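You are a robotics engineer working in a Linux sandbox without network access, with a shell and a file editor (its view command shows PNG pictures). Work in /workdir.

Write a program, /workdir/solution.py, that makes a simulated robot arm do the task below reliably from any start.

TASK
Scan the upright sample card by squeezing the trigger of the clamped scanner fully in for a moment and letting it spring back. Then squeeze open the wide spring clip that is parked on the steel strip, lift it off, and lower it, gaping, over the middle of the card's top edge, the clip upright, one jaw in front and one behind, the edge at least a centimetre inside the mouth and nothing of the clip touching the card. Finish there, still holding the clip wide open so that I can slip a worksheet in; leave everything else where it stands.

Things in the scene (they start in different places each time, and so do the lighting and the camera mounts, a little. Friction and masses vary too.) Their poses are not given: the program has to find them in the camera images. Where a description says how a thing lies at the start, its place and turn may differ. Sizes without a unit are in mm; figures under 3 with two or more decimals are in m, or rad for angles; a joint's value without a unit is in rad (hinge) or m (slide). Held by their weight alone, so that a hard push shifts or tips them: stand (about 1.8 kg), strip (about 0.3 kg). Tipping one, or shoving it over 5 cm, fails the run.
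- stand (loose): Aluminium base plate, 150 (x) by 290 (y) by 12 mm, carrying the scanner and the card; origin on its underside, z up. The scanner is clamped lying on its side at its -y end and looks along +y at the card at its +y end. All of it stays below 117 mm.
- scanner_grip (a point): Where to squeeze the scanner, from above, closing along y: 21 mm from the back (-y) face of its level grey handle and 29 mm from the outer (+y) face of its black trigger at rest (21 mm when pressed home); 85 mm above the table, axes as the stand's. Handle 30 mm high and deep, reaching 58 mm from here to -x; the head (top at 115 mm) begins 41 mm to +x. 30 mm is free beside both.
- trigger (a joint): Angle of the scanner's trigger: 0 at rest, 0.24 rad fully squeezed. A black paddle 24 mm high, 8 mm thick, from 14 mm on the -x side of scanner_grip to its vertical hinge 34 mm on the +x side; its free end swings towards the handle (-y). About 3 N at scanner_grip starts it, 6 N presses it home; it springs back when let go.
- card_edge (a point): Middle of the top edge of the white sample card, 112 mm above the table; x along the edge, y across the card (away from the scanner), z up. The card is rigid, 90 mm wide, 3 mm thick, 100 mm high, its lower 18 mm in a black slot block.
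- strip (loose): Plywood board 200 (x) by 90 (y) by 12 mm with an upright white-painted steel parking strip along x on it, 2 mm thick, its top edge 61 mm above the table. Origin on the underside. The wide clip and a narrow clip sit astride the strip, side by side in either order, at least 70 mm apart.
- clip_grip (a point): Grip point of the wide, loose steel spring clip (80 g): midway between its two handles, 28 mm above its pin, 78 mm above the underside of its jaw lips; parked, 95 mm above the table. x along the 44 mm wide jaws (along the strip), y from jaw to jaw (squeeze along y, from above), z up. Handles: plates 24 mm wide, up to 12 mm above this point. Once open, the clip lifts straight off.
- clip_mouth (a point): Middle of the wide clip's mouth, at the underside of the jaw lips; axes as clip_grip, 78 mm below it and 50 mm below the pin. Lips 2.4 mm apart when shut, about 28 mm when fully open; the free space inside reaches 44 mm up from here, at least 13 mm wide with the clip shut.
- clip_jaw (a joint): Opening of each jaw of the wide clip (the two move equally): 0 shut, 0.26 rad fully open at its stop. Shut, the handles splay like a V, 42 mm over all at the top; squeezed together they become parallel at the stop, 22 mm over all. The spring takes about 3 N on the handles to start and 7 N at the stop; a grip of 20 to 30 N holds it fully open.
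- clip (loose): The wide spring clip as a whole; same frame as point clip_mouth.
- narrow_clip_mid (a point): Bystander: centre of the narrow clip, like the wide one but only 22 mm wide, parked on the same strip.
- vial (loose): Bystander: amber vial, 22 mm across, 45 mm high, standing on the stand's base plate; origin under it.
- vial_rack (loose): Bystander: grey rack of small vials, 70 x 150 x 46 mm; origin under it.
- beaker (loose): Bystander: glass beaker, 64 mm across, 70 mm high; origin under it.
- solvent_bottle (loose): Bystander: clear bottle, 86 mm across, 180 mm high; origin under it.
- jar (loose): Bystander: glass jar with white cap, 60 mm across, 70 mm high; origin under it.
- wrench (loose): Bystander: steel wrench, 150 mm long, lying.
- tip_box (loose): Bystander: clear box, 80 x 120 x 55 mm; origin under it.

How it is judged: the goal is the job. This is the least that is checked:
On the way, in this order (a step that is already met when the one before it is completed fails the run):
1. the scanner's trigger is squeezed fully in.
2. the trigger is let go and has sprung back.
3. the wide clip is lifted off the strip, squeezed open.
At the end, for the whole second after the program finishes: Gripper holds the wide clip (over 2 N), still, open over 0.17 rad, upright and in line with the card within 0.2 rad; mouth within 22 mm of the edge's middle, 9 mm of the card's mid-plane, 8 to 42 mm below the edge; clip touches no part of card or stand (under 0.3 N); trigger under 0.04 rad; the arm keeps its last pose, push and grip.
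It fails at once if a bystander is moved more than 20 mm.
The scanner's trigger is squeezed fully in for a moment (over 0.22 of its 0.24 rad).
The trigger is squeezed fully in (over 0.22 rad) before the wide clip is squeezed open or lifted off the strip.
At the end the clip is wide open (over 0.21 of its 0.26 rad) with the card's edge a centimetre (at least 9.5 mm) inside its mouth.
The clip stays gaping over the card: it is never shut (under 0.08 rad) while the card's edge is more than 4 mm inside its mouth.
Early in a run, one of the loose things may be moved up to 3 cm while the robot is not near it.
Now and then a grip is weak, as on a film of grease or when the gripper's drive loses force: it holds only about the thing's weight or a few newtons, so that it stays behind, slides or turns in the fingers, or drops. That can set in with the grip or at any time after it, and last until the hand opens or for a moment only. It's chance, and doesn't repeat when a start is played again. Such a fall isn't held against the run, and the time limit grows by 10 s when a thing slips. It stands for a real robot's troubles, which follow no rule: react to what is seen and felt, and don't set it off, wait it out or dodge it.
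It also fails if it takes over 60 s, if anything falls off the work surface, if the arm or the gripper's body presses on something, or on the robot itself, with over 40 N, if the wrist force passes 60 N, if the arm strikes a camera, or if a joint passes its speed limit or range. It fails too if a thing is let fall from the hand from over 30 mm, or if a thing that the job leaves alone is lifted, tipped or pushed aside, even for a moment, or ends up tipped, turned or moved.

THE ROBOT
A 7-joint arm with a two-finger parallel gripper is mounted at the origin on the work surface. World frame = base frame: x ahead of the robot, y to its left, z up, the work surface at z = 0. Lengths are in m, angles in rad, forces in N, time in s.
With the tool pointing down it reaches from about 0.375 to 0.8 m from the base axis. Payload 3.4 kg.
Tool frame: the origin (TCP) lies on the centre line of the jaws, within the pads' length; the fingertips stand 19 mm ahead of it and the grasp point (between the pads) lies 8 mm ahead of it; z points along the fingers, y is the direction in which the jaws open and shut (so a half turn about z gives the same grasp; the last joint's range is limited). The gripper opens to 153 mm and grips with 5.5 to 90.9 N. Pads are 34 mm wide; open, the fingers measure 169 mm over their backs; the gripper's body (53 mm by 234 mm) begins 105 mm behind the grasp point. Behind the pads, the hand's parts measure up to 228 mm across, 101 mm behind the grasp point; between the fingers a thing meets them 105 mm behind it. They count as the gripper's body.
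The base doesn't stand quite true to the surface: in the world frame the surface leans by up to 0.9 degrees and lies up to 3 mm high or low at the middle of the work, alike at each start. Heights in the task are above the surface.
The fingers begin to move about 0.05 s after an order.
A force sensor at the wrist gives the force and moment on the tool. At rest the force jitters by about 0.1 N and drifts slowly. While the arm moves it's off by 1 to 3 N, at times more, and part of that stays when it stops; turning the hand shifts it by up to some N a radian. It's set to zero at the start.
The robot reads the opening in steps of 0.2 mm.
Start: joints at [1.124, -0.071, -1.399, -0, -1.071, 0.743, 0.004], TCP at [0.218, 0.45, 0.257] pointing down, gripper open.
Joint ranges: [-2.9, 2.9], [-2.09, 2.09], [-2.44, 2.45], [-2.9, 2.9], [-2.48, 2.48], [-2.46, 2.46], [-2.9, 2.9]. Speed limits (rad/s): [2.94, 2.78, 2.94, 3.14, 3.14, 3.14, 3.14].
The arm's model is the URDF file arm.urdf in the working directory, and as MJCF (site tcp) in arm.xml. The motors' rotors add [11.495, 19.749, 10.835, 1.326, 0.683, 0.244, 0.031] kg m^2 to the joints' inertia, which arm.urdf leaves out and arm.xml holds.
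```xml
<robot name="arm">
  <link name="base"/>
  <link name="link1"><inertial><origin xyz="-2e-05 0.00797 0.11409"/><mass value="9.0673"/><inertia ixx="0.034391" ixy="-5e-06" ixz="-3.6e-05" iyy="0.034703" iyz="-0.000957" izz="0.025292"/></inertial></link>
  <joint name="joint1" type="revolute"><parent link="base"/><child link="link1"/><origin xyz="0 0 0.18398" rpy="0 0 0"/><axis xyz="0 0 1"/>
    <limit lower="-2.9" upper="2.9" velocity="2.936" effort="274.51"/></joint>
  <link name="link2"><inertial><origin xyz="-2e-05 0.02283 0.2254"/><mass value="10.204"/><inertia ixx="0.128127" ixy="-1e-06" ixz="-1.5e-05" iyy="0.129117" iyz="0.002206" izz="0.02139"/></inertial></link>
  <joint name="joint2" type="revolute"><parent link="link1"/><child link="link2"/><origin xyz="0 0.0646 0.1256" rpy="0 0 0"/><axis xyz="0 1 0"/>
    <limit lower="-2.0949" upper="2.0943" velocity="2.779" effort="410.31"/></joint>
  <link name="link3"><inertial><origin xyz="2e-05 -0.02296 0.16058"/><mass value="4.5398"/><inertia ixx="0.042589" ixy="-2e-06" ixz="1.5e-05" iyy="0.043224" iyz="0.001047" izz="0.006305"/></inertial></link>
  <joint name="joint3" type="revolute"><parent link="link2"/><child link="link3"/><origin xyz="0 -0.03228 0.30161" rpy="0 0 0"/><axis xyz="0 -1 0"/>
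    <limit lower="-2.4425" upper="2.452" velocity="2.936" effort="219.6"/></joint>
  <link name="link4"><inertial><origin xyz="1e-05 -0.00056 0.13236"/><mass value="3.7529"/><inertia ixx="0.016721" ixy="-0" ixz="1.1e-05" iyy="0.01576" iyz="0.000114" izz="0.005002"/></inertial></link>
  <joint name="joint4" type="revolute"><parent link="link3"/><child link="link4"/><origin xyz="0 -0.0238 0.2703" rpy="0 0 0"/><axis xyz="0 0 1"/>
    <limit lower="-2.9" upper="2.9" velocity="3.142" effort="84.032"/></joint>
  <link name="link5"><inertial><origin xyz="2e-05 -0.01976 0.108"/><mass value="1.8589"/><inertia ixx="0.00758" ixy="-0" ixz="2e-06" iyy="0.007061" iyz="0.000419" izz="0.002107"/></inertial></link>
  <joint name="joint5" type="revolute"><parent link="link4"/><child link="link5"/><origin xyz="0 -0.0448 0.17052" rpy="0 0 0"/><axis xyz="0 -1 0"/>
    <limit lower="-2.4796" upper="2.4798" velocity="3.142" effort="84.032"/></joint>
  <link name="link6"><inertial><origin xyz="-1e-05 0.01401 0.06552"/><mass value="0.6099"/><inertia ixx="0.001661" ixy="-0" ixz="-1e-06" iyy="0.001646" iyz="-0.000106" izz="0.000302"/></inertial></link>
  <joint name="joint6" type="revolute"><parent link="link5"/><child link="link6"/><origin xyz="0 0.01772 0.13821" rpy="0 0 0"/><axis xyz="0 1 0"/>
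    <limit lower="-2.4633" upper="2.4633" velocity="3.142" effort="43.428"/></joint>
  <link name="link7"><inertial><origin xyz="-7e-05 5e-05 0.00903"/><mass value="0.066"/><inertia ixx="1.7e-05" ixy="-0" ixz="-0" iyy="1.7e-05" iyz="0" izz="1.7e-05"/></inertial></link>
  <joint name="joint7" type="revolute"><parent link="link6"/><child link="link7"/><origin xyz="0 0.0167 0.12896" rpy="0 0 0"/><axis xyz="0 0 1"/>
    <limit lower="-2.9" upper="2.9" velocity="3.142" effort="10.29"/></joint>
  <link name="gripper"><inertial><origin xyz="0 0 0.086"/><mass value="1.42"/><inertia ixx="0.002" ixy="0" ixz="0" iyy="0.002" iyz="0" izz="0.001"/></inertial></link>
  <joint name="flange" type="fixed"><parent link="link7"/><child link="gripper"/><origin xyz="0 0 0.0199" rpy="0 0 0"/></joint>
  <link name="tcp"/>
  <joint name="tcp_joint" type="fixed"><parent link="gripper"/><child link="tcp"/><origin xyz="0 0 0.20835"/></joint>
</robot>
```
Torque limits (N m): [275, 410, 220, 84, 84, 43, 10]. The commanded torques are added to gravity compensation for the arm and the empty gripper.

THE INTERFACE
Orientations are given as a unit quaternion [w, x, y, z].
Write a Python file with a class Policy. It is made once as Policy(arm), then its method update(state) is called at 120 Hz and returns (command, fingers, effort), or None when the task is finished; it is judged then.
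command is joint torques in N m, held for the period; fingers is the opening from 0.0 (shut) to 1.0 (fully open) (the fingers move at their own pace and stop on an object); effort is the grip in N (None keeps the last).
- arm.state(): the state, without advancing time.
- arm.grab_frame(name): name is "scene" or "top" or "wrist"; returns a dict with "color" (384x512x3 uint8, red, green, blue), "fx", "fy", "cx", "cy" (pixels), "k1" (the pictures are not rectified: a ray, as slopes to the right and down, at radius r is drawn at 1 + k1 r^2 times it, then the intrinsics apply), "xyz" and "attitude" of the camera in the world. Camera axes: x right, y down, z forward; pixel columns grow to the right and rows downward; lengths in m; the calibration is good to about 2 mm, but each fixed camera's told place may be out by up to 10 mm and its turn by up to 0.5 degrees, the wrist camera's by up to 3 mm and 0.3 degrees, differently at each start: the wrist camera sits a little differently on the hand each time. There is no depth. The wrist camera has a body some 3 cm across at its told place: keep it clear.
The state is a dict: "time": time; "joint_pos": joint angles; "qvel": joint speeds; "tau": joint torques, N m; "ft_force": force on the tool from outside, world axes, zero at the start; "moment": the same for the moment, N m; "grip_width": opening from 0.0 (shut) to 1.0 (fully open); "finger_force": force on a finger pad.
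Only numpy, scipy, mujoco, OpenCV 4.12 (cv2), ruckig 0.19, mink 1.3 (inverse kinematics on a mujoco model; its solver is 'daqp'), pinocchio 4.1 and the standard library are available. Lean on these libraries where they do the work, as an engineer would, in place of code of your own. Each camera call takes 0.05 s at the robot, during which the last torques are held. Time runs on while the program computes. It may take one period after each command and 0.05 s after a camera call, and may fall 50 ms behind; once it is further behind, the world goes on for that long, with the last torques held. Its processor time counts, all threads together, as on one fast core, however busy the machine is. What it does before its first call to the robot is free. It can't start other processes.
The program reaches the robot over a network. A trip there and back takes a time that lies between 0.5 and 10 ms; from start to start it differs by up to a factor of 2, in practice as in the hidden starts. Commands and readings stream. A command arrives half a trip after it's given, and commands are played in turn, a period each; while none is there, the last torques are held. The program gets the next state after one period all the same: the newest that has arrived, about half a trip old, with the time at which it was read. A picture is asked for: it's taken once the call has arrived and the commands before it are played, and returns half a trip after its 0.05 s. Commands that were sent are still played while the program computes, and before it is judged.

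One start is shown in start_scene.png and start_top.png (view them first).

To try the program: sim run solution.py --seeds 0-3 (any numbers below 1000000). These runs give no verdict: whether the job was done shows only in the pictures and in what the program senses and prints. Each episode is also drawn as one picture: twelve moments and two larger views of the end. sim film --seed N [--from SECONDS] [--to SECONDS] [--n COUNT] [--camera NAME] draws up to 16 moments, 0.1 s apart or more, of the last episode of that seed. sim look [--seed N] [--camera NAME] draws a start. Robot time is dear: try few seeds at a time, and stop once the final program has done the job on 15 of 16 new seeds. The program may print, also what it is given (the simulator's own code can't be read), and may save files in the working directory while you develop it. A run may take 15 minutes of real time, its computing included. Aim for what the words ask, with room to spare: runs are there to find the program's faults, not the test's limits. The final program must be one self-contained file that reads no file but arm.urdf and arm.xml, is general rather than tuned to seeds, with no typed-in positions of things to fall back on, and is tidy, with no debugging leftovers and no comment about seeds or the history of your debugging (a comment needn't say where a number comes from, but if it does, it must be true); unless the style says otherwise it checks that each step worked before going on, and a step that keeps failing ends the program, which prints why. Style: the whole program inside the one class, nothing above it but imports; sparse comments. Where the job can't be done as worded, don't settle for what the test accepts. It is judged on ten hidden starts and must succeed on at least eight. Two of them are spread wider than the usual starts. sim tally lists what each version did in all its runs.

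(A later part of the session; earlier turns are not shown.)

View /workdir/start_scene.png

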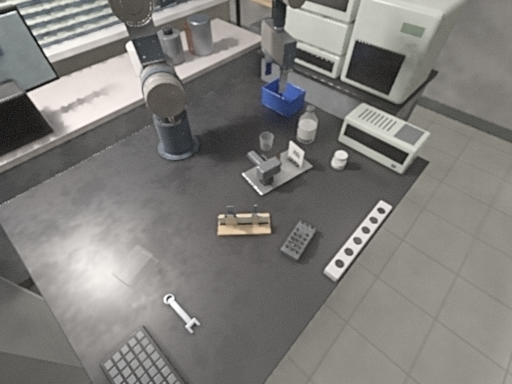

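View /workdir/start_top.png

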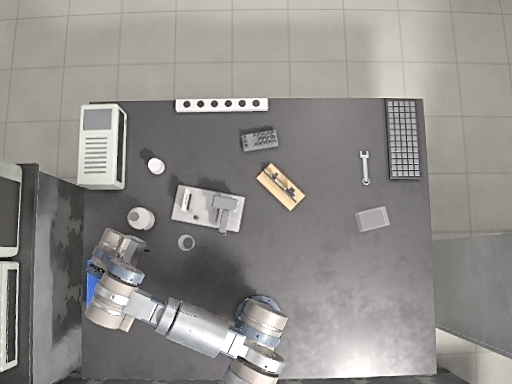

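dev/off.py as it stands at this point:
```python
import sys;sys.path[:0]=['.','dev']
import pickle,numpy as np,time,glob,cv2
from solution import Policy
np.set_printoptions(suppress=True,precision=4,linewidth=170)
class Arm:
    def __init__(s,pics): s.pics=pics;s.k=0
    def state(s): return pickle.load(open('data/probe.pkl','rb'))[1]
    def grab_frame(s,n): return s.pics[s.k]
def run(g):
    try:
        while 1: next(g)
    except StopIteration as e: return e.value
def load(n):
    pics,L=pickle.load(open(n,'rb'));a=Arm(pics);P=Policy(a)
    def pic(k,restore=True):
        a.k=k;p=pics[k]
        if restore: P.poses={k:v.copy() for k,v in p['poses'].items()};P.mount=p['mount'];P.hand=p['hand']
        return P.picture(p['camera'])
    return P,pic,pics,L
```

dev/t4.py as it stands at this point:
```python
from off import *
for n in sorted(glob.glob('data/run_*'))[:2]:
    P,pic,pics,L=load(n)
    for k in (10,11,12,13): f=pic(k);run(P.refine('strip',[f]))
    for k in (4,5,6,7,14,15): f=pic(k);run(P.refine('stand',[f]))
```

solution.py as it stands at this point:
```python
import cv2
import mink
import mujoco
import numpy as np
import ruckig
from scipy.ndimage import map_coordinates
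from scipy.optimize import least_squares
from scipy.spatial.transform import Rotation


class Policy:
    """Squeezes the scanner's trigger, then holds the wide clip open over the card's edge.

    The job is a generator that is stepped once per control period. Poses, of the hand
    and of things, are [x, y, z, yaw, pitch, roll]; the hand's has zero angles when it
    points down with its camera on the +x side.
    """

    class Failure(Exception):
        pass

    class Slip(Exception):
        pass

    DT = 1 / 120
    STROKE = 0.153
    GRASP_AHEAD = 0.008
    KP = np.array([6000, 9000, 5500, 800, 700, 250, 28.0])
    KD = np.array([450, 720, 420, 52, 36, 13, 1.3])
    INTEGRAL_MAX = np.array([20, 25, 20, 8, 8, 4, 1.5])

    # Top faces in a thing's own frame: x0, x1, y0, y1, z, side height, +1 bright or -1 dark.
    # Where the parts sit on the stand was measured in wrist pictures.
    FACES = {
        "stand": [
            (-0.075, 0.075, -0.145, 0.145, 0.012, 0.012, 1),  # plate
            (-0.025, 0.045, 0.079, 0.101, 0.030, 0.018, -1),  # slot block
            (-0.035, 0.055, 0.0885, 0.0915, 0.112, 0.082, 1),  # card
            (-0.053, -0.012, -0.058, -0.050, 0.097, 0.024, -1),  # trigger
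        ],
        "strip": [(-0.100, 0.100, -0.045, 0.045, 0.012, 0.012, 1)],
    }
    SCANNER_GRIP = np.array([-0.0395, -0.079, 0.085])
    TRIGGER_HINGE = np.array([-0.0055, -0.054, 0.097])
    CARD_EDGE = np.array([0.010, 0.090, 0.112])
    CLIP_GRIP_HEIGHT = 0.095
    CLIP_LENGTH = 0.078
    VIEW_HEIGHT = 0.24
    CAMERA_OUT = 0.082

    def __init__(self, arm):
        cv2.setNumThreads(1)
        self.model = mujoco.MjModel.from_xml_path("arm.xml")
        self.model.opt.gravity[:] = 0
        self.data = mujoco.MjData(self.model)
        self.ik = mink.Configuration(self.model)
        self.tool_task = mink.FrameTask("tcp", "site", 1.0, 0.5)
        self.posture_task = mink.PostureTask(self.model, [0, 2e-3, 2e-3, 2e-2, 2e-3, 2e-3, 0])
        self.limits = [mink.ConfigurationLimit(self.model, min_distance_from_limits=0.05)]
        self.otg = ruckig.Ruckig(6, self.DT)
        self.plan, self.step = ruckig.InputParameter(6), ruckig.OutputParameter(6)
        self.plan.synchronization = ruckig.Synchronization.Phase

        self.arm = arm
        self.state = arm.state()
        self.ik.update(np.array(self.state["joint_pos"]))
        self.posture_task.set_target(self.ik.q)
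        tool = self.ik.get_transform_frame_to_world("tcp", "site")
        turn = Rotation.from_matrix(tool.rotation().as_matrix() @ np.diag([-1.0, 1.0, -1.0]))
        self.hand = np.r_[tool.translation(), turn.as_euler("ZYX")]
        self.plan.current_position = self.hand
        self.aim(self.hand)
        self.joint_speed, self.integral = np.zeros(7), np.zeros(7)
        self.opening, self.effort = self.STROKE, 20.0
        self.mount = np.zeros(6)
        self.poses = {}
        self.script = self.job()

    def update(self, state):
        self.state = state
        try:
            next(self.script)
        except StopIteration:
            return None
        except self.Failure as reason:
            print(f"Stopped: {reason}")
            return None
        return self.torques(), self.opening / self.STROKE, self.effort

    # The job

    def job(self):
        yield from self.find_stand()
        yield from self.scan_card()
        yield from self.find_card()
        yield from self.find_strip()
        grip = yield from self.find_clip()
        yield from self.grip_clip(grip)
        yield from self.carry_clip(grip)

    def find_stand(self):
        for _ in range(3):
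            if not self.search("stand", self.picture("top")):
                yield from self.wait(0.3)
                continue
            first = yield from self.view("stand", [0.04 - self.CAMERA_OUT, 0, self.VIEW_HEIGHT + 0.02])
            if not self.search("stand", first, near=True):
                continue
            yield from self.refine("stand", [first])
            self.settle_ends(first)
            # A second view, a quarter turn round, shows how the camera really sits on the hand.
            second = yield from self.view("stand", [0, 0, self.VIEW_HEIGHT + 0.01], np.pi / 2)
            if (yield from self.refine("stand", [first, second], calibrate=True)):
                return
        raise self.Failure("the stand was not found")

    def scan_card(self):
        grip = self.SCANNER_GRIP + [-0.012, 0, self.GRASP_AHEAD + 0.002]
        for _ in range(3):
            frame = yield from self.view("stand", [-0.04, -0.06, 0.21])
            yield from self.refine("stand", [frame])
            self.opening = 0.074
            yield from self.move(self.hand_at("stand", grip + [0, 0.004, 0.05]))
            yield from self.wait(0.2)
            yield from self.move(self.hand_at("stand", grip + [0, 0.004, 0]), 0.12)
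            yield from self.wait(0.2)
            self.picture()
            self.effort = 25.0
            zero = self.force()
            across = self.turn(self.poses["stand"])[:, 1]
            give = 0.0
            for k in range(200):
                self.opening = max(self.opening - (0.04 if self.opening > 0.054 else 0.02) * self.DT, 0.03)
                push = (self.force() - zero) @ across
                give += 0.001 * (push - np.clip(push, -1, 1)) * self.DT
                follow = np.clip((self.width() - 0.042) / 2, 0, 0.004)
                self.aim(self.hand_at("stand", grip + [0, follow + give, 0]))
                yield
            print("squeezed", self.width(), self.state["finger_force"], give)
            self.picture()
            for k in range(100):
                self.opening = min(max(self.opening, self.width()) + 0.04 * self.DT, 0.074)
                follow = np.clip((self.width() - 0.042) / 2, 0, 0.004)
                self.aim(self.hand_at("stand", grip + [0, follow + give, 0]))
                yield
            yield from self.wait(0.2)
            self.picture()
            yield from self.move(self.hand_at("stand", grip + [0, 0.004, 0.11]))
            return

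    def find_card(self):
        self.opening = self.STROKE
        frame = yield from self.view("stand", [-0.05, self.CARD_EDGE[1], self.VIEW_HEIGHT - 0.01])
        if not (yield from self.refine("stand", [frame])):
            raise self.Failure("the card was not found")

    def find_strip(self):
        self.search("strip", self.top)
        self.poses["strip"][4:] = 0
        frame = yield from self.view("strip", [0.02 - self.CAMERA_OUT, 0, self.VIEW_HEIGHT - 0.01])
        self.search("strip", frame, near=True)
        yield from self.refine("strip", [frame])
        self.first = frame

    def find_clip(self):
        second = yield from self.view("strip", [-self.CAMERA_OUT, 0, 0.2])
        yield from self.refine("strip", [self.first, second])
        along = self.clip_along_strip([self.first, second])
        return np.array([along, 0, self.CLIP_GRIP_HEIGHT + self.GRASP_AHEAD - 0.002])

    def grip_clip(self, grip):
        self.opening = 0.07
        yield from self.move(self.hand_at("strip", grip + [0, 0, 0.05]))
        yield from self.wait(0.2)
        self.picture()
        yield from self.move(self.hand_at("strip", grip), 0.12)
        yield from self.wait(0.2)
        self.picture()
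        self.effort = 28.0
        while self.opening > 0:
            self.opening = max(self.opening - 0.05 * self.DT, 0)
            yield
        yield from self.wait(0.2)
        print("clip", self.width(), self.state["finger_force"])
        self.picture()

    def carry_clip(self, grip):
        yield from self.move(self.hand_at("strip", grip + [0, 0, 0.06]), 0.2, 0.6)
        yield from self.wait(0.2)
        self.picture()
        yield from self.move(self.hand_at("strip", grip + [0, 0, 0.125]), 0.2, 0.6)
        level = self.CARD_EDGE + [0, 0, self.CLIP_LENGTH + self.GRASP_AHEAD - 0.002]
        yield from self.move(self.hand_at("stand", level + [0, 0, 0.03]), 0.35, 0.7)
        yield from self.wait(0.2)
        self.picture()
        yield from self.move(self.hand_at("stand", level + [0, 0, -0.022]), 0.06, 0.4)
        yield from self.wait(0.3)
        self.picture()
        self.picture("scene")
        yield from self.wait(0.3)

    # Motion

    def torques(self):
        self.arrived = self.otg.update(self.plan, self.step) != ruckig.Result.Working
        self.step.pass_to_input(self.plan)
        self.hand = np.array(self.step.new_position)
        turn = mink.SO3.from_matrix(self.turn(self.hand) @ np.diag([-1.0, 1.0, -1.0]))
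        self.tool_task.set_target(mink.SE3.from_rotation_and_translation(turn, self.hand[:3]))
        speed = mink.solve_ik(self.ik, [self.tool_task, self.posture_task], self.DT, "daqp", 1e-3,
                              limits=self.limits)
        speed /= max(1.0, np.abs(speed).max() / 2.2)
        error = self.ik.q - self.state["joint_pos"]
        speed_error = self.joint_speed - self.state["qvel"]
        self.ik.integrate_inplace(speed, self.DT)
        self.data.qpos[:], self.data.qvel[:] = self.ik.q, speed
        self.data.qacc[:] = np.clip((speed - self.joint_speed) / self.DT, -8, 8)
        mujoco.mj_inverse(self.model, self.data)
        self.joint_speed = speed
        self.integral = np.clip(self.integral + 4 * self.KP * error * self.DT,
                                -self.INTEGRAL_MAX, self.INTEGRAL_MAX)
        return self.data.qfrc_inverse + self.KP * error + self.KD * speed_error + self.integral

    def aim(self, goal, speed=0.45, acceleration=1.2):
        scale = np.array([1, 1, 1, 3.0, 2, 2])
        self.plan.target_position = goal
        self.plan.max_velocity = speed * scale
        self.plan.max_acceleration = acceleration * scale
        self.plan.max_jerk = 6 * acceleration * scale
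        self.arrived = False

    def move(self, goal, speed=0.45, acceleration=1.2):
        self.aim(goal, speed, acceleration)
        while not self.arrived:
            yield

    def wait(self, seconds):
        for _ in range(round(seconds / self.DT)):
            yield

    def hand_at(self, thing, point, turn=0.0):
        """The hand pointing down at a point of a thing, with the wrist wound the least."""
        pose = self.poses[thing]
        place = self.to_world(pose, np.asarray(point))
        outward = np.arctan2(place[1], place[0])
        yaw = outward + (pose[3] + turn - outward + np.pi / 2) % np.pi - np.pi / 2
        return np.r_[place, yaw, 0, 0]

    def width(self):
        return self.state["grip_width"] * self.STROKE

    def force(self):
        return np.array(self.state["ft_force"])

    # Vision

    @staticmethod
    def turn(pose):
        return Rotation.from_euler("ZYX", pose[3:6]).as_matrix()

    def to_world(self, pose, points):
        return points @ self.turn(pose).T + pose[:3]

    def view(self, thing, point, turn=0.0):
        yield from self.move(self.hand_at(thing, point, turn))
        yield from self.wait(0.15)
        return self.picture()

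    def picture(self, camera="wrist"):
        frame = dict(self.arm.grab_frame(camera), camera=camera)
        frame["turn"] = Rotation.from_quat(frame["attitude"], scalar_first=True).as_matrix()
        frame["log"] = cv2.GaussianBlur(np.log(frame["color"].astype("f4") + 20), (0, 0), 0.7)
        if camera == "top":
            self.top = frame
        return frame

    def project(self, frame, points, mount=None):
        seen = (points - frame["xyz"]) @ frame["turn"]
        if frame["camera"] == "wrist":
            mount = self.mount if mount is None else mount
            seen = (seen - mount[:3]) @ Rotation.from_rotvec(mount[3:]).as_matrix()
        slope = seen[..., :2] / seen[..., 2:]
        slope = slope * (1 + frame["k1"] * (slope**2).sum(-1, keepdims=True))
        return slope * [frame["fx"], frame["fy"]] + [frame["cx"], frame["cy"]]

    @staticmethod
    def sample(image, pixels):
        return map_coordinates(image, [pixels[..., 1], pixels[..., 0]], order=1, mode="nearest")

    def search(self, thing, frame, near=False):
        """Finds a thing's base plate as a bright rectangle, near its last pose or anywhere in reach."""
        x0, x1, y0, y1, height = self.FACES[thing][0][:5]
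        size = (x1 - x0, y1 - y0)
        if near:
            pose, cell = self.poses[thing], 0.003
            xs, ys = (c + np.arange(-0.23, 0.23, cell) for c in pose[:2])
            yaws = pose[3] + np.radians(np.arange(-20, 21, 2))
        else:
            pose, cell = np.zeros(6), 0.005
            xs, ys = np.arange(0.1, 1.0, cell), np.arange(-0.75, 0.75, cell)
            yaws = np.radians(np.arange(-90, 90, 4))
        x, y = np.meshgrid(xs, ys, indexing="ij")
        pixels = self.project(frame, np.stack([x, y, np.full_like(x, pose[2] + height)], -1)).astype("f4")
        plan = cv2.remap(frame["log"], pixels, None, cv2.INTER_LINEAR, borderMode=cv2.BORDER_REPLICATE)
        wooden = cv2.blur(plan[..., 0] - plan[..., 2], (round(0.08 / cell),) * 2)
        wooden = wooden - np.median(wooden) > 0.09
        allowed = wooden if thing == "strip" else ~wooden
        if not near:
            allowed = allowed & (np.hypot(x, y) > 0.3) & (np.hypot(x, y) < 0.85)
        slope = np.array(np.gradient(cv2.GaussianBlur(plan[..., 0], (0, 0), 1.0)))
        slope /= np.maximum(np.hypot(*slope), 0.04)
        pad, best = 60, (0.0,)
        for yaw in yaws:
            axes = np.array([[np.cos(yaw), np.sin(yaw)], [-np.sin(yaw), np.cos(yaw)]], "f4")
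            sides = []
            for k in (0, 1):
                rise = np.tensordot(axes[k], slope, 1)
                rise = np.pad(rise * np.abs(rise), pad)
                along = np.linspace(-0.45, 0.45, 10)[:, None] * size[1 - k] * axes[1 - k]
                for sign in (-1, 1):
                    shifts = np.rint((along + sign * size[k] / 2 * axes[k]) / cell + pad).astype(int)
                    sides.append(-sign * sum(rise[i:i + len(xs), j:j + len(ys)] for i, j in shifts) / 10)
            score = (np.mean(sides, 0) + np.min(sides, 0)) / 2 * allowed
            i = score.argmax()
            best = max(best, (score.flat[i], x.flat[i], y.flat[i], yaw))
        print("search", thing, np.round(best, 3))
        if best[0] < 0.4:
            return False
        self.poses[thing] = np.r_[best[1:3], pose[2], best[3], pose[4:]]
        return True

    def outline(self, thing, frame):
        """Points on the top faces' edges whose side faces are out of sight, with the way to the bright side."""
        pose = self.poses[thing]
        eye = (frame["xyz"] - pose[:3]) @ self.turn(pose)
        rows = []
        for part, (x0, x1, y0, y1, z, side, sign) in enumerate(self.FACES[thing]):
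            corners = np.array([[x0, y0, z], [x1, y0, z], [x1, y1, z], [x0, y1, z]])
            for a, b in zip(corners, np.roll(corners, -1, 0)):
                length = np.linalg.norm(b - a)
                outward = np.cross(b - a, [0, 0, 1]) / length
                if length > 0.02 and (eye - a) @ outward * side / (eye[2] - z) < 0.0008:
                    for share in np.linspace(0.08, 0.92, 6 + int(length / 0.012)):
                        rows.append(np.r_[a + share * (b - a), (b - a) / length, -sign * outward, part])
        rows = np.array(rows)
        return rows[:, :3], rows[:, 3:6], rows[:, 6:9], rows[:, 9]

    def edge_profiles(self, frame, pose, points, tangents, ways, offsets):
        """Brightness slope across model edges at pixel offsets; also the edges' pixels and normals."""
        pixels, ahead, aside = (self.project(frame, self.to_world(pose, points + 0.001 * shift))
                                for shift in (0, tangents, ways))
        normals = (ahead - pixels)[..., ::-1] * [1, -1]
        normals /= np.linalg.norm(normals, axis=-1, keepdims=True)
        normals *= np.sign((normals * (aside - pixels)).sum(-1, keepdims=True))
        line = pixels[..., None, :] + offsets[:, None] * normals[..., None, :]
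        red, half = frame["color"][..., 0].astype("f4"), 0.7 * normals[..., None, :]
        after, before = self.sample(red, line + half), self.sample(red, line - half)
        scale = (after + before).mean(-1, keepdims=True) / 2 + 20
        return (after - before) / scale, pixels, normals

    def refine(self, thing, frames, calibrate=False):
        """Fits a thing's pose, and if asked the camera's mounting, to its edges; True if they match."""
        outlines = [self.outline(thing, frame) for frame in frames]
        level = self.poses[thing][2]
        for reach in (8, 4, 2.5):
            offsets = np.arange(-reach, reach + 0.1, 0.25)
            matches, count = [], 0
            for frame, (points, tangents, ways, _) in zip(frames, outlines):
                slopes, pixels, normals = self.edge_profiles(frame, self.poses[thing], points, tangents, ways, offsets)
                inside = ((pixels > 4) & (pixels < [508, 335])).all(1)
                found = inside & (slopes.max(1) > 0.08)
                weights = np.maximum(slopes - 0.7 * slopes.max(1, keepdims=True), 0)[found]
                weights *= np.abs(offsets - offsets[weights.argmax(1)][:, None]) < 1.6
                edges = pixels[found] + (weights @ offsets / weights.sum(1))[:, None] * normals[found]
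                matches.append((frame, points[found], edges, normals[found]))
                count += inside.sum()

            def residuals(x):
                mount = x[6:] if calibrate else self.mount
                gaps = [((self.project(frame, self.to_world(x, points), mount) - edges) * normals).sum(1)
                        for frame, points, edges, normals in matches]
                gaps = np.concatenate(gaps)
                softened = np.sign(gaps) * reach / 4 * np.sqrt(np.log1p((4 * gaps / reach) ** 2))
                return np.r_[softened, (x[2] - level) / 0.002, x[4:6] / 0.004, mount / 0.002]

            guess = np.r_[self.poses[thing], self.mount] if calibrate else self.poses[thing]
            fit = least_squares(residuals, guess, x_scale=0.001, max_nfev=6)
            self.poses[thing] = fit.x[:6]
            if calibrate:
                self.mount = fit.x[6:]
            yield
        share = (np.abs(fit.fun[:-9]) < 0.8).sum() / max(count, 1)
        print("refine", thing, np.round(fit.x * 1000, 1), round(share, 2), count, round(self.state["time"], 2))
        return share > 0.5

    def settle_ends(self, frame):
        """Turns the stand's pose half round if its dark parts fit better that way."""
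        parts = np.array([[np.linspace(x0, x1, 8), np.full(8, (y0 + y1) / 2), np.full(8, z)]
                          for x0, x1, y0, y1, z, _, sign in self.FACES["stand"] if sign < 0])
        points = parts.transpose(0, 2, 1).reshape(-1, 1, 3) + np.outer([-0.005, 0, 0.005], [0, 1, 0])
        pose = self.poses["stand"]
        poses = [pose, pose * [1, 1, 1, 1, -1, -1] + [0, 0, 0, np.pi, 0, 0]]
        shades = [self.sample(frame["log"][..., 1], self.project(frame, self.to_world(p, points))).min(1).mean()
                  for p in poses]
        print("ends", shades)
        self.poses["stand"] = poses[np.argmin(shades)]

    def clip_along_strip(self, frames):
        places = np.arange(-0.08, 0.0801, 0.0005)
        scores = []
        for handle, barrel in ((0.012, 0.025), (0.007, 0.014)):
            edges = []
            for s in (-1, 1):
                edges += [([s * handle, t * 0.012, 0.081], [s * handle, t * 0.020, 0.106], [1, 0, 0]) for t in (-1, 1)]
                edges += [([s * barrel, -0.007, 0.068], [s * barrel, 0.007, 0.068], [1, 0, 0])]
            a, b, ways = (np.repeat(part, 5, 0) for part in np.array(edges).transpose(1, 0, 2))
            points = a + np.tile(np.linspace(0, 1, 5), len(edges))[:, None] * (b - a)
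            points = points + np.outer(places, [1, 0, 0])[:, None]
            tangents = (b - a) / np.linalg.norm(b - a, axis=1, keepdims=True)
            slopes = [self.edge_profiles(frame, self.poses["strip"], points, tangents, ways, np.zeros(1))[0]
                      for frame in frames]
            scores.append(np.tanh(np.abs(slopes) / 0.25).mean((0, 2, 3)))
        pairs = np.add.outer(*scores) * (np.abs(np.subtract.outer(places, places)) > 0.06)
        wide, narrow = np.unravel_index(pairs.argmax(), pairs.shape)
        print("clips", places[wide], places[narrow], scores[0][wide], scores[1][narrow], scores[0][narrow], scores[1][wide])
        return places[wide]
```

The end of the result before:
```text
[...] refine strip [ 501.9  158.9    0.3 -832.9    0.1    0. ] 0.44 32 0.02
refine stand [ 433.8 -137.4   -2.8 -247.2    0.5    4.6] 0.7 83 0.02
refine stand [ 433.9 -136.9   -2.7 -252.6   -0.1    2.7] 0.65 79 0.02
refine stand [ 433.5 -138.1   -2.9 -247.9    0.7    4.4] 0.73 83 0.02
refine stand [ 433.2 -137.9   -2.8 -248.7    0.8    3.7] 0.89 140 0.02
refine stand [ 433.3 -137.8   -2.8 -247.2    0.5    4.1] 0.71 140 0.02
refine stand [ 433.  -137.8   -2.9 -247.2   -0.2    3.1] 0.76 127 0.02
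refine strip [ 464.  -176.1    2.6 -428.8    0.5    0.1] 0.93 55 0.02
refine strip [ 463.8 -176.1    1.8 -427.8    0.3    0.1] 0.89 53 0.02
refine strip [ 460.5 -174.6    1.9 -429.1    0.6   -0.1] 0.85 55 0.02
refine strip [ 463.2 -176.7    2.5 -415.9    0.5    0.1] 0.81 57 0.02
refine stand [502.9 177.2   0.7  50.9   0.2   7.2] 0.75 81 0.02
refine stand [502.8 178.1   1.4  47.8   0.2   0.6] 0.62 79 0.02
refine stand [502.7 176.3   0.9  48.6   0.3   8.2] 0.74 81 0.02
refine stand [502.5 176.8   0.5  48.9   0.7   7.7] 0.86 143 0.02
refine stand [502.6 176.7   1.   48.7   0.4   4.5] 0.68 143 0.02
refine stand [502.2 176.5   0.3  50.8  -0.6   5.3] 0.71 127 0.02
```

```bash
cd /workdir; python - <<'E'
s=open('solution.py').read()
def between(a,b,new):
    global s
    i=s.index(a);j=s.index(b,i) if b else len(s)
    s=s[:i]+new+s[j:]
def rep(a,b):
    global s
    assert s.count(a)==1,a
    s=s.replace(a,b)
between("    CARD_EDGE =","    def __init__",'''    TOP_EDGE = {"stand": np.array([0.010, 0.090, 0.112]), "strip": np.array([0.0, 0.0, 0.061])}
    CLIP_GRIP = 0.078
    CLIP_THROAT = 0.044
    CLIP_EFFORT = 28.0
    DEPTH = 0.024

''')
rep('''        self.plan.current_position = self.hand
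        self.aim(self.hand)
''','''        self.home = self.hand.copy()
        self.halt()
''')
rep('''        self.poses = {}
''','''        self.rest_force = np.zeros(3)
        self.poses = {}
        self.holding = False
''')
between("    def job(self):","    # Motion",'''    def job(self):
        self.overview = self.picture("top")
        yield from self.scan_card()
        yield from self.find_strip()
        for attempt in range(4):
            thing, seat, perch = yield from self.find_clip(disturbed=attempt > 0)
            try:
                if (yield from self.take_clip(thing, seat, perch)):
                    yield from self.lower_over_card()
                    print("Done: the clip is held open over the card.")
                    return
            except self.Slip as reason:
                print(f"Gripping again: {reason}")
                yield from self.park_clip()
        raise self.Failure("the clip could not be held")

    def find(self, thing, attempt, height):
        """Finds a thing from overhead, then with the wrist camera; returns the wrist picture or None."""
        if attempt:
            aside = self.to_world(np.array([0, 0, 0, 0.3, 0, 0]), self.home[:3])
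            yield from self.rise(aside[2])
            yield from self.move(np.r_[aside, self.home[3] + 0.3, 0, 0])
            yield from self.settle()
            self.overview = self.picture("top")
        if self.search(thing, self.overview):
            return (yield from self.locate(thing, height))

    def locate(self, thing, height):
        frame = yield from self.view(thing, [0, 0, height], out=-0.035 if thing == "stand" else 0.01)
        if self.search(thing, frame, near=True):
            if thing == "stand":
                self.tell_ends_apart(frame)
            if (yield from self.refine(thing, [frame])):
                return frame

    def find_stand(self):
        for attempt in range(3):
            first = yield from self.find("stand", attempt, 0.26)
            if first is None:
                continue
            # A second view, a quarter turn round, shows how the camera really sits on the hand.
            self.mount = np.zeros(6)
            second = yield from self.view("stand", [0, 0, 0.25], turn=np.pi / 2)
            if not (yield from self.refine("stand", [first, second], calibrate=True)):
                continue
            place = self.poses["stand"][:2].copy()
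            third = yield from self.view("stand", [0, -0.06, 0.21], out=-0.04)
            matched = yield from self.refine("stand", [third])
            if matched and np.linalg.norm(self.poses["stand"][:2] - place) < 0.003:
                return
        raise self.Failure("the stand was not found")

    def find_strip(self):
        self.opening = self.STROKE
        for attempt in range(3):
            if (yield from self.find("strip", attempt, 0.24)) is not None:
                return
        raise self.Failure("the strip was not found")

    def scan_card(self):
        # The pads sit towards the trigger's free end, so that their near edge bears on it at the grip point.
        grip = self.SCANNER_GRIP + [-0.012, 0.004, self.GRASP_AHEAD + 0.002]
        for _ in range(2):
            self.opening = self.STROKE
            yield from self.find_stand()
            if (yield from self.reach("stand", grip, 0.074)):
                break
        else:
            raise self.Failure("the fingers could not be put round the scanner's handle")

        def on_handle(width):
            return self.turn(self.poses["stand"])[:, 1] * np.clip(width, 0.042, 0.050) / 2

        for _ in range(4):
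            self.effort = 25.0
            yield from self.work_fingers(0.054, 0.06, on_handle)
            yield from self.work_fingers(0.034, 0.025, on_handle)
            yield from self.wait(0.15)
            pressed = 0.039 < self.width() < 0.0432 and self.state["finger_force"] > 15
            yield from self.work_fingers(0.074, 0.045, on_handle)
            yield from self.settle()
            if pressed and self.trigger_angle(self.picture()) < 0.1:
                yield from self.rise(self.poses["stand"][2] + 0.22)
                return
            print("Squeezing again: the trigger did not go fully in and spring back")
        raise self.Failure("the trigger could not be squeezed fully in and let go")

    def find_clip(self, disturbed):
        """The thing the clip is astride, the point of its top edge under the clip, and the gap above that."""
        self.opening = self.STROKE
        for thing in ("strip", "stand") if disturbed else ("strip", "strip"):
            edge = self.TOP_EDGE[thing]
            yield from self.rise(self.poses[thing][2] + edge[2] + 0.18)
            far = yield from self.view(thing, edge + [0, 0, 0.18], out=0.01)
            if thing == "strip" and not self.search(thing, far, near=True):
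                continue
            near = yield from self.view(thing, edge + [0, 0, 0.15], out=-0.05)
            if not (yield from self.refine(thing, [far, near])):
                continue
            spot = self.spot_clip(thing, [far, near], np.arange(0, 0.041, 0.004) if disturbed else [0.0])
            if spot is not None:
                seat = edge + [spot[0], 0, 0]
                if thing == "strip":
                    self.parking = seat
                return thing, seat, spot[1]
        raise self.Failure("the wide clip is on neither the strip nor the card" if disturbed
                           else "the wide clip was not found on the strip")

    def take_clip(self, thing, seat, perch):
        grip = seat + [0, 0, self.CLIP_GRIP - self.CLIP_THROAT + self.GRASP_AHEAD - 0.002]
        if not (yield from self.reach(thing, grip + [0, 0, perch], 0.07)):
            return False
        self.effort = self.CLIP_EFFORT
        # Half open and pressed lightly on the edge it rides, the clip stands upright at a known height.
        yield from self.work_fingers(0.032, 0.05, self.handle_rise)
        yield from self.lower(self.hand[2] - perch - 0.006, 0.012, 5.0)
        yield from self.work_fingers(0.014, 0.03, self.handle_rise)
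        self.opening = 0.0
        yield from self.wait(0.1)
        edge_height = self.to_world(self.poses[thing], seat)[2]
        self.hang = self.hand[2] - edge_height + self.CLIP_THROAT
        self.holding = True
        self.check_grip()
        self.gripped_at = self.spring_ends(self.picture())
        if abs(self.gripped_at.mean()) > 0.008 or not 0.034 < np.ptp(self.gripped_at) < 0.046:
            raise self.Slip("the wide clip is not squarely between the fingers")
        for clearance in (-0.02, 0.03):
            yield from self.rise(edge_height + clearance + self.hang, 0.15, 0.6)
            yield from self.settle()
            self.check_clip(self.picture())
        return True

    def lower_over_card(self):
        def above_card(clearance):
            return self.hand_at("stand", self.TOP_EDGE["stand"] + [0, 0, self.hang + clearance])

        yield from self.rise(above_card(0.035)[2], 0.2, 0.7)
        for _ in range(2):
            yield from self.move(above_card(0.035), 0.35, 0.7)
            yield from self.settle()
            frame = self.picture()
            self.check_clip(frame)
            if (yield from self.refine("stand", [frame])):
                break
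            yield from self.locate("stand", 0.26)
        else:
            raise self.Failure("the card was not found again")
        yield from self.move(above_card(0.012), 0.15, 0.6)
        yield from self.settle()
        self.check_clip(self.picture())
        if not (yield from self.lower(above_card(-self.DEPTH)[2], 0.045, 3.5)):
            raise self.Slip("the clip touched the card")
        yield from self.settle()
        self.check_clip(self.picture())
        yield from self.wait(0.1)

    def park_clip(self):
        """Sets the clip, if it is still in the hand, back on the strip and lets go of it."""
        self.holding = False
        seated = self.hand_at("strip", self.parking + [0, 0, self.hang - self.CLIP_THROAT])
        if np.linalg.norm(seated[:2] - self.hand[:2]) > 0.01:
            travel = self.poses["stand"][2] + self.TOP_EDGE["stand"][2] + self.hang + 0.04
            self.aim(np.r_[self.hand[:2], travel, self.hand[3:]], 0.25, 1.0)
            yield from self.carry_on()
            for height in (travel, seated[2] + 0.075):
                if self.width() > 0.015:
                    self.aim(np.r_[seated[:2], height, seated[3:]], 0.35, 0.7)
                    yield from self.carry_on()
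        else:
            yield from self.move(self.hand)
        across = np.r_[self.turn(self.poses["strip"])[:2, 1], 0, 0, 0, 0]
        for offset in (0.0012, -0.0012, 0.0024, -0.0024, None):
            if self.width() < 0.015:
                return (yield from self.rise(self.hand[2] + 0.03))
            if self.hand[2] > seated[2] + 0.003:
                yield from self.settle()
                yield from self.lower(seated[2] - 0.001, 0.035, 3.0)
            if self.hand[2] < seated[2] + 0.032:
                return (yield from self.work_fingers(0.07, 0.05, self.handle_rise))
            if offset is None:
                raise self.Failure("the slipping clip could not be set back on the strip")
            yield from self.rise(self.hand[2] + 0.006)
            yield from self.move(np.r_[seated[:2], self.hand[2], seated[3:]] + offset * across)

    def carry_on(self):
        while not self.arrived:
            yield

    def check_grip(self):
        if self.holding and not (0.019 < self.width() < 0.024 and self.state["finger_force"] > 12):
            raise self.Slip("the fingers are not holding the clip wide open")

    def check_clip(self, frame):
        if np.abs(self.spring_ends(frame) - self.gripped_at).max() > 0.0018:
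            raise self.Slip("the clip has moved in the fingers")

    @staticmethod
    def handle_rise(width):
        """The handles' tips swing up round the pin as they are squeezed together."""
        return np.array([0, 0, np.sqrt(0.042**2 - (np.clip(width, 0.022, 0.042) / 2) ** 2)])

''')
between("    def move(self","    def hand_at",'''    def halt(self):
        self.plan.current_position = self.hand
        self.plan.current_velocity = self.plan.current_acceleration = np.zeros(6)
        self.aim(self.hand)

    def tick(self):
        yield
        self.check_grip()

    def wait(self, seconds):
        for _ in range(round(seconds / self.DT)):
            yield from self.tick()

    def settle(self):
        yield from self.wait(0.1)
        forces = []
        for _ in range(8):
            yield from self.tick()
            forces.append(self.state["ft_force"])
        self.rest_force = np.mean(forces, 0)

    def move(self, goal, speed=0.45, acceleration=1.2):
        self.aim(goal, speed, acceleration)
        while not self.arrived:
            yield from self.tick()

    def rise(self, height, speed=0.45, acceleration=1.2):
        if height > self.hand[2] + 0.002:
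            yield from self.move(np.r_[self.hand[:2], height, self.hand[3:]], speed, acceleration)

    def lower(self, height, speed, limit):
        """Goes straight down; stops and returns False on meeting more than the limit's force."""
        self.aim(np.r_[self.hand[:2], height, self.hand[3:]], speed, 0.5)
        while not self.arrived:
            yield from self.tick()
            if self.push()[2] > limit:
                self.halt()
                return False
        return True

    def reach(self, thing, point, opening):
        """Brings the fingers down round a point of a thing; backs off and returns False if they hit something."""
        self.opening = opening
        above = self.hand_at(thing, point + [0, 0, 0.036])
        yield from self.move(np.r_[above[:2], above[2] + 0.03, above[3:]])
        yield from self.move(above)
        yield from self.settle()
        if abs(self.width() - opening) < 0.004 and (yield from self.lower(above[2] - 0.036, 0.055, 8.0)):
            yield from self.settle()
            return True
        print("Looking again: the fingers did not get down freely")
        yield from self.rise(self.poses[thing][2] + 0.24)
        return False

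    def work_fingers(self, opening, pace, follow):
        """Ramps the opening while the hand shifts by follow(width) and gives way to outside forces."""
        start = self.hand[:3] - follow(self.width())
        give = np.zeros(3)
        steps = round(abs(opening - self.width()) / pace / self.DT) + 2
        for self.opening in np.linspace(self.width(), opening, steps):
            push = self.push()
            give = np.clip(give + 0.001 * (push - np.clip(push, -1.5, 1.5)) * self.DT, -0.005, 0.005)
            self.aim(np.r_[start + follow(self.width()) + give, self.hand[3:]])
            yield

''')
between("    def hand_at","    # Vision",'''    def hand_at(self, thing, point, turn=0.0, out=0.0):
        """The hand pointing down at a point of a thing, its wrist wound the least, shifted towards its camera."""
        pose = self.poses[thing]
        place = self.to_world(pose, np.asarray(point))
        outward = np.arctan2(place[1], place[0])
        yaw = outward + (pose[3] + turn - outward + np.pi / 2) % np.pi - np.pi / 2
        return np.r_[place + out * np.array([np.cos(yaw), np.sin(yaw), 0]), yaw, 0, 0]

    def width(self):
        return self.state["grip_width"] * self.STROKE

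    def push(self):
        return self.state["ft_force"] - self.rest_force

''')
between("    def view(","    def picture",'''    def view(self, thing, point, turn=0.0, out=0.0):
        yield from self.move(self.hand_at(thing, point, turn, out))
        yield from self.settle()
        return self.picture()

''')
rep('''        if camera == "top":
            self.top = frame
''','')
rep('''        print("search", thing, np.round(best, 3))
''','''        self.note("search", thing, np.round(best, 3))
''')
rep("for part, (x0, x1, y0, y1, z, side, sign) in enumerate(self.FACES[thing]):","for x0, x1, y0, y1, z, side, sign in self.FACES[thing]:")
between("                        rows.append(np.r_[a","    def edge_profiles",'''                        rows.append([a + share * (b - a), (b - a) / length, -sign * outward])
        return np.array(rows).transpose(1, 0, 2)

''')
between("    def refine(",None,'''    def refine(self, thing, frames, calibrate=False):
        """Fits a thing's pose, and if asked the camera's mounting, to its edges; True if they match."""
        outlines = [self.outline(thing, frame) for frame in frames]
        start = self.poses[thing]
        x = np.r_[start, self.mount] if calibrate else start
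        for reach in (8, 4, 2.5):
            offsets = np.arange(-reach, reach + 0.1, 0.25)
            matches, lengthwise, in_view = [], [], []
            for frame, (points, tangents, ways) in zip(frames, outlines):
                slopes, pixels, normals = self.edge_profiles(frame, x, points, tangents, ways, offsets)
                inside = ((pixels > 4) & (pixels < [508, 335])).all(1)
                found = inside & (slopes.max(1) > 0.08)
                weights = np.maximum(slopes - 0.7 * slopes.max(1, keepdims=True), 0)[found]
                weights *= np.abs(offsets - offsets[weights.argmax(1)][:, None]) < 1.6
                edges = pixels[found] + (weights @ offsets / weights.sum(1))[:, None] * normals[found]
                matches.append((frame, points[found], edges, normals[found]))
                lengthwise += list(tangents[found, 0] != 0)
                in_view += list(tangents[inside, 0] != 0)

            def gaps(x):
                mount = x[6:] if calibrate else self.mount
                return np.concatenate([
                    ((self.project(frame, self.to_world(x, points), mount) - edges) * normals).sum(1)
                    for frame, points, edges, normals in matches])

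            def residuals(x):
                gap = 4 * gaps(x) / reach
                softened = reach / 4 * np.sign(gap) * np.sqrt(np.log1p(gap**2))
                return np.r_[softened, (x[:4] - start[:4]) / [0.01, 0.01, 0.002, 0.1], x[4:6] / 0.004, x[6:] / 0.002]

            x = least_squares(residuals, x, x_scale=0.001, max_nfev=6).x
            if calibrate:
                self.mount = x[6:]
            yield
        close = np.array(lengthwise, int)[np.abs(gaps(x)) < 1.5]
        shares = np.bincount(close, minlength=2) / np.maximum(np.bincount(np.array(in_view, int), minlength=2), 1)
        self.note("refine", thing, np.round(x * 1000, 1), shares.round(2))
        if shares.min() < 0.4:
            return False
        self.poses[thing] = x[:6]
        return True

    def tell_ends_apart(self, frame):
        """Turns the stand's pose half round if its dark parts fit better that way."""
        parts = np.array([[np.linspace(x0, x1, 8), np.full(8, (y0 + y1) / 2), np.full(8, z)]
                          for x0, x1, y0, y1, z, _, sign in self.FACES["stand"] if sign < 0])
        points = parts.transpose(0, 2, 1).reshape(-1, 1, 3) + np.outer(np.linspace(-0.012, 0.012, 9), [0, 1, 0])
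        pose = self.poses["stand"]
        poses = [pose, pose * [1, 1, 1, 1, -1, -1] + [0, 0, 0, np.pi, 0, 0]]
        shades = [self.sample(frame["log"][..., 1], self.project(frame, self.to_world(p, points))).min(1).mean()
                  for p in poses]
        self.note("ends", np.round(shades, 2))
        self.poses["stand"] = poses[np.argmin(shades)]

    def trigger_angle(self, frame):
        angle, shift, radius, side = np.meshgrid(np.arange(-0.06, 0.3, 0.01), np.arange(-0.003, 0.0031, 0.0005),
                                                 np.linspace(0.009, 0.04, 12), [-1, 1], indexing="ij")
        tangents = -np.stack([np.cos(angle), np.sin(angle), np.zeros_like(angle)], -1)
        ways = side[..., None] * np.array([0, 1, 0])
        points = self.TRIGGER_HINGE + radius[..., None] * tangents + 0.004 * ways + shift[..., None] * [0, 1, 0]
        slopes = self.edge_profiles(frame, self.poses["stand"], points, tangents, ways, np.zeros(1))[0]
        scores = slopes.mean((2, 3, 4))
        self.note("trigger", angle[..., 0, 0].flat[scores.argmax()], scores.max())
        return angle[..., 0, 0].flat[scores.argmax()]

    def spot_clip(self, thing, frames, perches):
        """How far along a thing's top edge, and how far above its seat, the wide clip sits; None if unseen."""
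        places = np.array([[along, 0, perch] for along in np.arange(-0.08, 0.0801, 0.001) for perch in perches])

        def scores(handle, barrel, places):
            edges = []
            for end in (-1, 1):
                edges += [([end * handle, side * 0.012, 0.020], [end * handle, side * 0.020, 0.045]) for side in (-1, 1)]
                edges += [([end * barrel, -0.007, 0.007], [end * barrel, 0.007, 0.007])]
            points = np.concatenate([np.linspace(a, b, 5) for a, b in edges])
            tangents = np.repeat([np.subtract(b, a) / np.linalg.norm(np.subtract(b, a)) for a, b in edges], 5, 0)
            points = points + self.TOP_EDGE[thing] + places[:, None]
            slopes = [self.edge_profiles(frame, self.poses[thing], points, tangents, np.array([1, 0, 0]), np.zeros(1))[0]
                      for frame in frames]
            return np.tanh(np.abs(slopes) / 0.25).mean((0, 2, 3))

        wide = scores(0.012, 0.025, places)
        best = places[wide.argmax()]
        narrow = scores(0.007, 0.014, best + np.outer(np.arange(-0.006, 0.0061, 0.001), [1, 0, 0]))
        self.note("clip", best, wide.max(), narrow.max(), wide[abs(places[:, 0] - best[0]) > 0.01].max())
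        return best[[0, 2]] if wide.max() > max(narrow.max(), 0.25) else None

    def spring_ends(self, frame):
        """Where the held clip's dark spring begins and ends, along the hand's x."""
        along = np.arange(-0.04, 0.04, 0.00025)
        x, y = np.meshgrid(along, np.linspace(-0.003, 0.003, 7), indexing="ij")
        points = np.stack([x, y, np.full_like(x, -0.033)], -1)
        shade = self.sample(frame["log"][..., 1], self.project(frame, self.to_world(self.hand, points)))
        rise = np.gradient(np.median(shade, 1))
        length = along - along[:, None]
        fit = np.minimum(-rise[:, None], rise) + 0.3 * (rise - rise[:, None])
        fit *= (length > 0.03) & (length < 0.048)
        ends = along[list(np.unravel_index(fit.argmax(), fit.shape))]
        self.note("spring", ends * 1000, fit.max())
        return ends

    def note(self, *a):
        print(round(self.state["time"], 2), *a)
''')
open('solution.py','w').write(s)
E
cat > dev/t4.py <<'E'
from off import *
for n in sorted(glob.glob('data/run_*'))[:2]:
    P,pic,pics,L=load(n)
    for k in (4,5,6): P.trigger_angle(pic(k))
    for k in (12,13,14,15): P.spring_ends(pic(k))
    fs=[pic(8),pic(9)];pic(10);P.spot_clip('strip',fs,[0.]);t=time.time();P.spot_clip('strip',fs,np.arange(0,.041,.004));print(time.time()-t)
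    f=pic(7);P.spot_clip('stand',[f],np.arange(0,.041,.004))
    f=pic(1);P.search('stand',f,True);P.tell_ends_apart(f);run(P.refine('stand',[f]))
    for k in (3,14):
      for d in ((0,0),(0,.006),(0,-.011),(0,.011),(0,.02),(0,-.02),(.012,0),(-.025,0)):
        f=pic(k);P.poses['stand'][:3]+=P.turn(P.poses['stand'])@np.r_[d,0];print(k,d,end=' ');run(P.refine('stand',[f]))
E
python dev/t4.py
```

```text
0.02 trigger 0.05000000000000002 0.28691676
0.02 trigger 0.26000000000000006 0.3540107
0.02 trigger 0.020000000000000018 0.33355832
0.02 spring [-22.5   19.25] 0.21078864
0.02 spring [-23.75  18.5 ] 0.24543792
0.02 spring [-23.75  18.25] 0.22755206
0.02 spring [-23.5   18.75] 0.21654257
0.02 clip [0.053 0.    0.   ] 0.4187518 0.33782408 0.39873838
0.02 clip [0.053 0.    0.   ] 0.4187518 0.33782408 0.39873838
0.12481474876403809
0.02 clip [-0.072  0.     0.036] 0.2697882 0.110153265 0.26407194
0.02 search stand [ 0.735  0.431 -0.137 -0.244]
0.02 ends [4.48 4.9 ]
0.02 refine stand [ 430.4 -138.7   -1.8 -247.7    0.5    0.2] [0.77 0.77]
3 (0, 0) 0.02 refine stand [ 434.  -137.1   -1.7 -247.7    0.1    2. ] [0.81 0.56]
3 (0, 0.006) 0.02 refine stand [ 434.  -137.1   -1.7 -247.7    0.1    1.9] [0.81 0.56]
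3 (0, -0.011) 0.02 refine stand [ 430.9 -149.3   -2.2 -247.2   -0.2    1. ] [0.84 0.17]
3 (0, 0.011) 0.02 refine stand [ 437.5 -123.2   -1.8 -247.9   -0.     1. ] [0.74 0.12]
3 (0, 0.02) 0.02 refine stand [ 437.5 -123.2   -1.9 -247.9   -0.     0.9] [0.74 0.13]
3 (0, -0.02) 0.02 refine stand [ 430.9 -149.3   -2.2 -247.2   -0.3    1.2] [0.85 0.19]
3 (0.012, 0) 0.02 refine stand [ 446.7 -140.5    1.1 -235.    -0.6   -4.9] [0.01 0.58]
3 (-0.025, 0) 0.02 refine stand [ 410.1 -130.9   -1.3 -253.6   -0.5   -2. ] [0.19 0.37]
14 (0, 0) 0.02 refine stand [ 433.3 -137.8   -2.8 -247.2    0.5    4.1] [0.72 0.71]
14 (0, 0.006) 0.02 refine stand [ 433.3 -137.8   -2.8 -246.9    0.5    3.1] [0.72 0.64]
14 (0, -0.011) 0.02 refine stand [ 429.4 -152.7   -3.8 -247.2    1.    -1.2] [0.7  0.29]
14 (0, 0.011) 0.02 refine stand [ 436.3 -126.1   -2.4 -246.4    0.3    2.2] [0.72 0.24]
14 (0, 0.02) 0.02 refine stand [ 438.4 -117.5   -2.5 -246.3   -0.1   -0.1] [0.72 0.11]
14 (0, -0.02) 0.02 refine stand [ 429.4 -152.7   -3.8 -247.1    1.    -1.3] [0.7  0.29]
14 (0.012, 0) 0.02 refine stand [ 453.4 -142.9   -3.1 -246.3   -0.3    3.9] [0.13 0.64]
14 (-0.025, 0) 0.02 refine stand [ 410.7 -132.2   -2.5 -247.1    0.2    3.8] [0.16 0.42]
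0.02 trigger 0.010000000000000009 0.3370359
0.02 trigger 0.24000000000000005 0.38691548
0.02 trigger -0.009999999999999988 0.2925998
0.02 spring [-22.75  19.25] 0.19706461
0.02 spring [-24.25  18.  ] 0.21306601
0.02 spring [-24.    18.25] 0.2033782
0.02 spring [-24.    18.25] 0.2079736
0.02 clip [-0.055  0.     0.   ] 0.52837616 0.41700795 0.25522205
0.02 clip [-0.055  0.     0.   ] 0.52837616 0.41700795 0.25522205
0.13428831100463867
0.02 clip [0.036 0.    0.032] 0.2490469 0.23907727 0.23773861
0.02 search stand [0.788 0.5   0.177 0.07 ]
0.02 ends [4.33 4.74]
0.02 refine stand [502.  177.5   1.1  49.5   0.8   5. ] [0.78 0.77]
3 (0, 0) 0.02 refine stand [502.6 178.    1.4  50.7  -0.2   4.5] [0.8  0.58]
3 (0, 0.006) 0.02 refine stand [502.6 178.    1.4  50.7  -0.1   4.6] [0.8  0.54]
3 (0, -0.011) 0.02 refine stand [503.  165.7   0.2  48.6   0.3   0.9] [0.84 0.15]
3 (0, 0.011) 0.02 refine stand [501.8 192.    0.9  50.3   0.1   1.4] [0.74 0.12]
3 (0, 0.02) 0.02 refine stand [501.8 192.1   0.9  50.3   0.1   1.4] [0.74 0.13]
3 (0, -0.02) 0.02 refine stand [503.  165.5   0.4  48.7   0.2   1.5] [0.82 0.17]
3 (0.012, 0) 0.02 refine stand [512.9 177.3   4.6  46.7  -0.2  -2.4] [0.03 0.49]
3 (-0.025, 0) 0.02 refine stand [478.9 177.2   2.   46.2  -0.4  -2.8] [0.07 0.37]
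14 (0, 0) 0.02 refine stand [502.6 176.7   1.   48.7   0.4   4.5] [0.72 0.67]
14 (0, 0.006) 0.02 refine stand [502.6 176.7   0.9  48.9   0.4   3.7] [0.72 0.65]
14 (0, -0.011) 0.02 refine stand [503.3 162.3   0.9  48.7   0.2  -1.5] [0.69 0.23]
14 (0, 0.011) 0.02 refine stand [502.  188.    0.9  49.7   0.2   0.9] [0.72 0.15]
14 (0, 0.02) 0.02 refine stand [501.6 195.7   1.2  51.   -0.1   0.1] [0.75 0.12]
14 (0, -0.02) 0.02 refine stand [503.3 162.    0.5  48.4   0.6  -1.1] [0.72 0.21]
14 (0.012, 0) 0.02 refine stand [517.7 177.5   0.9  47.8  -0.2   4. ] [0.12 0.68]
14 (-0.025, 0) 0.02 refine stand [480.  175.5   1.2  50.4   0.2   2.4] [0.14 0.4 ]
```

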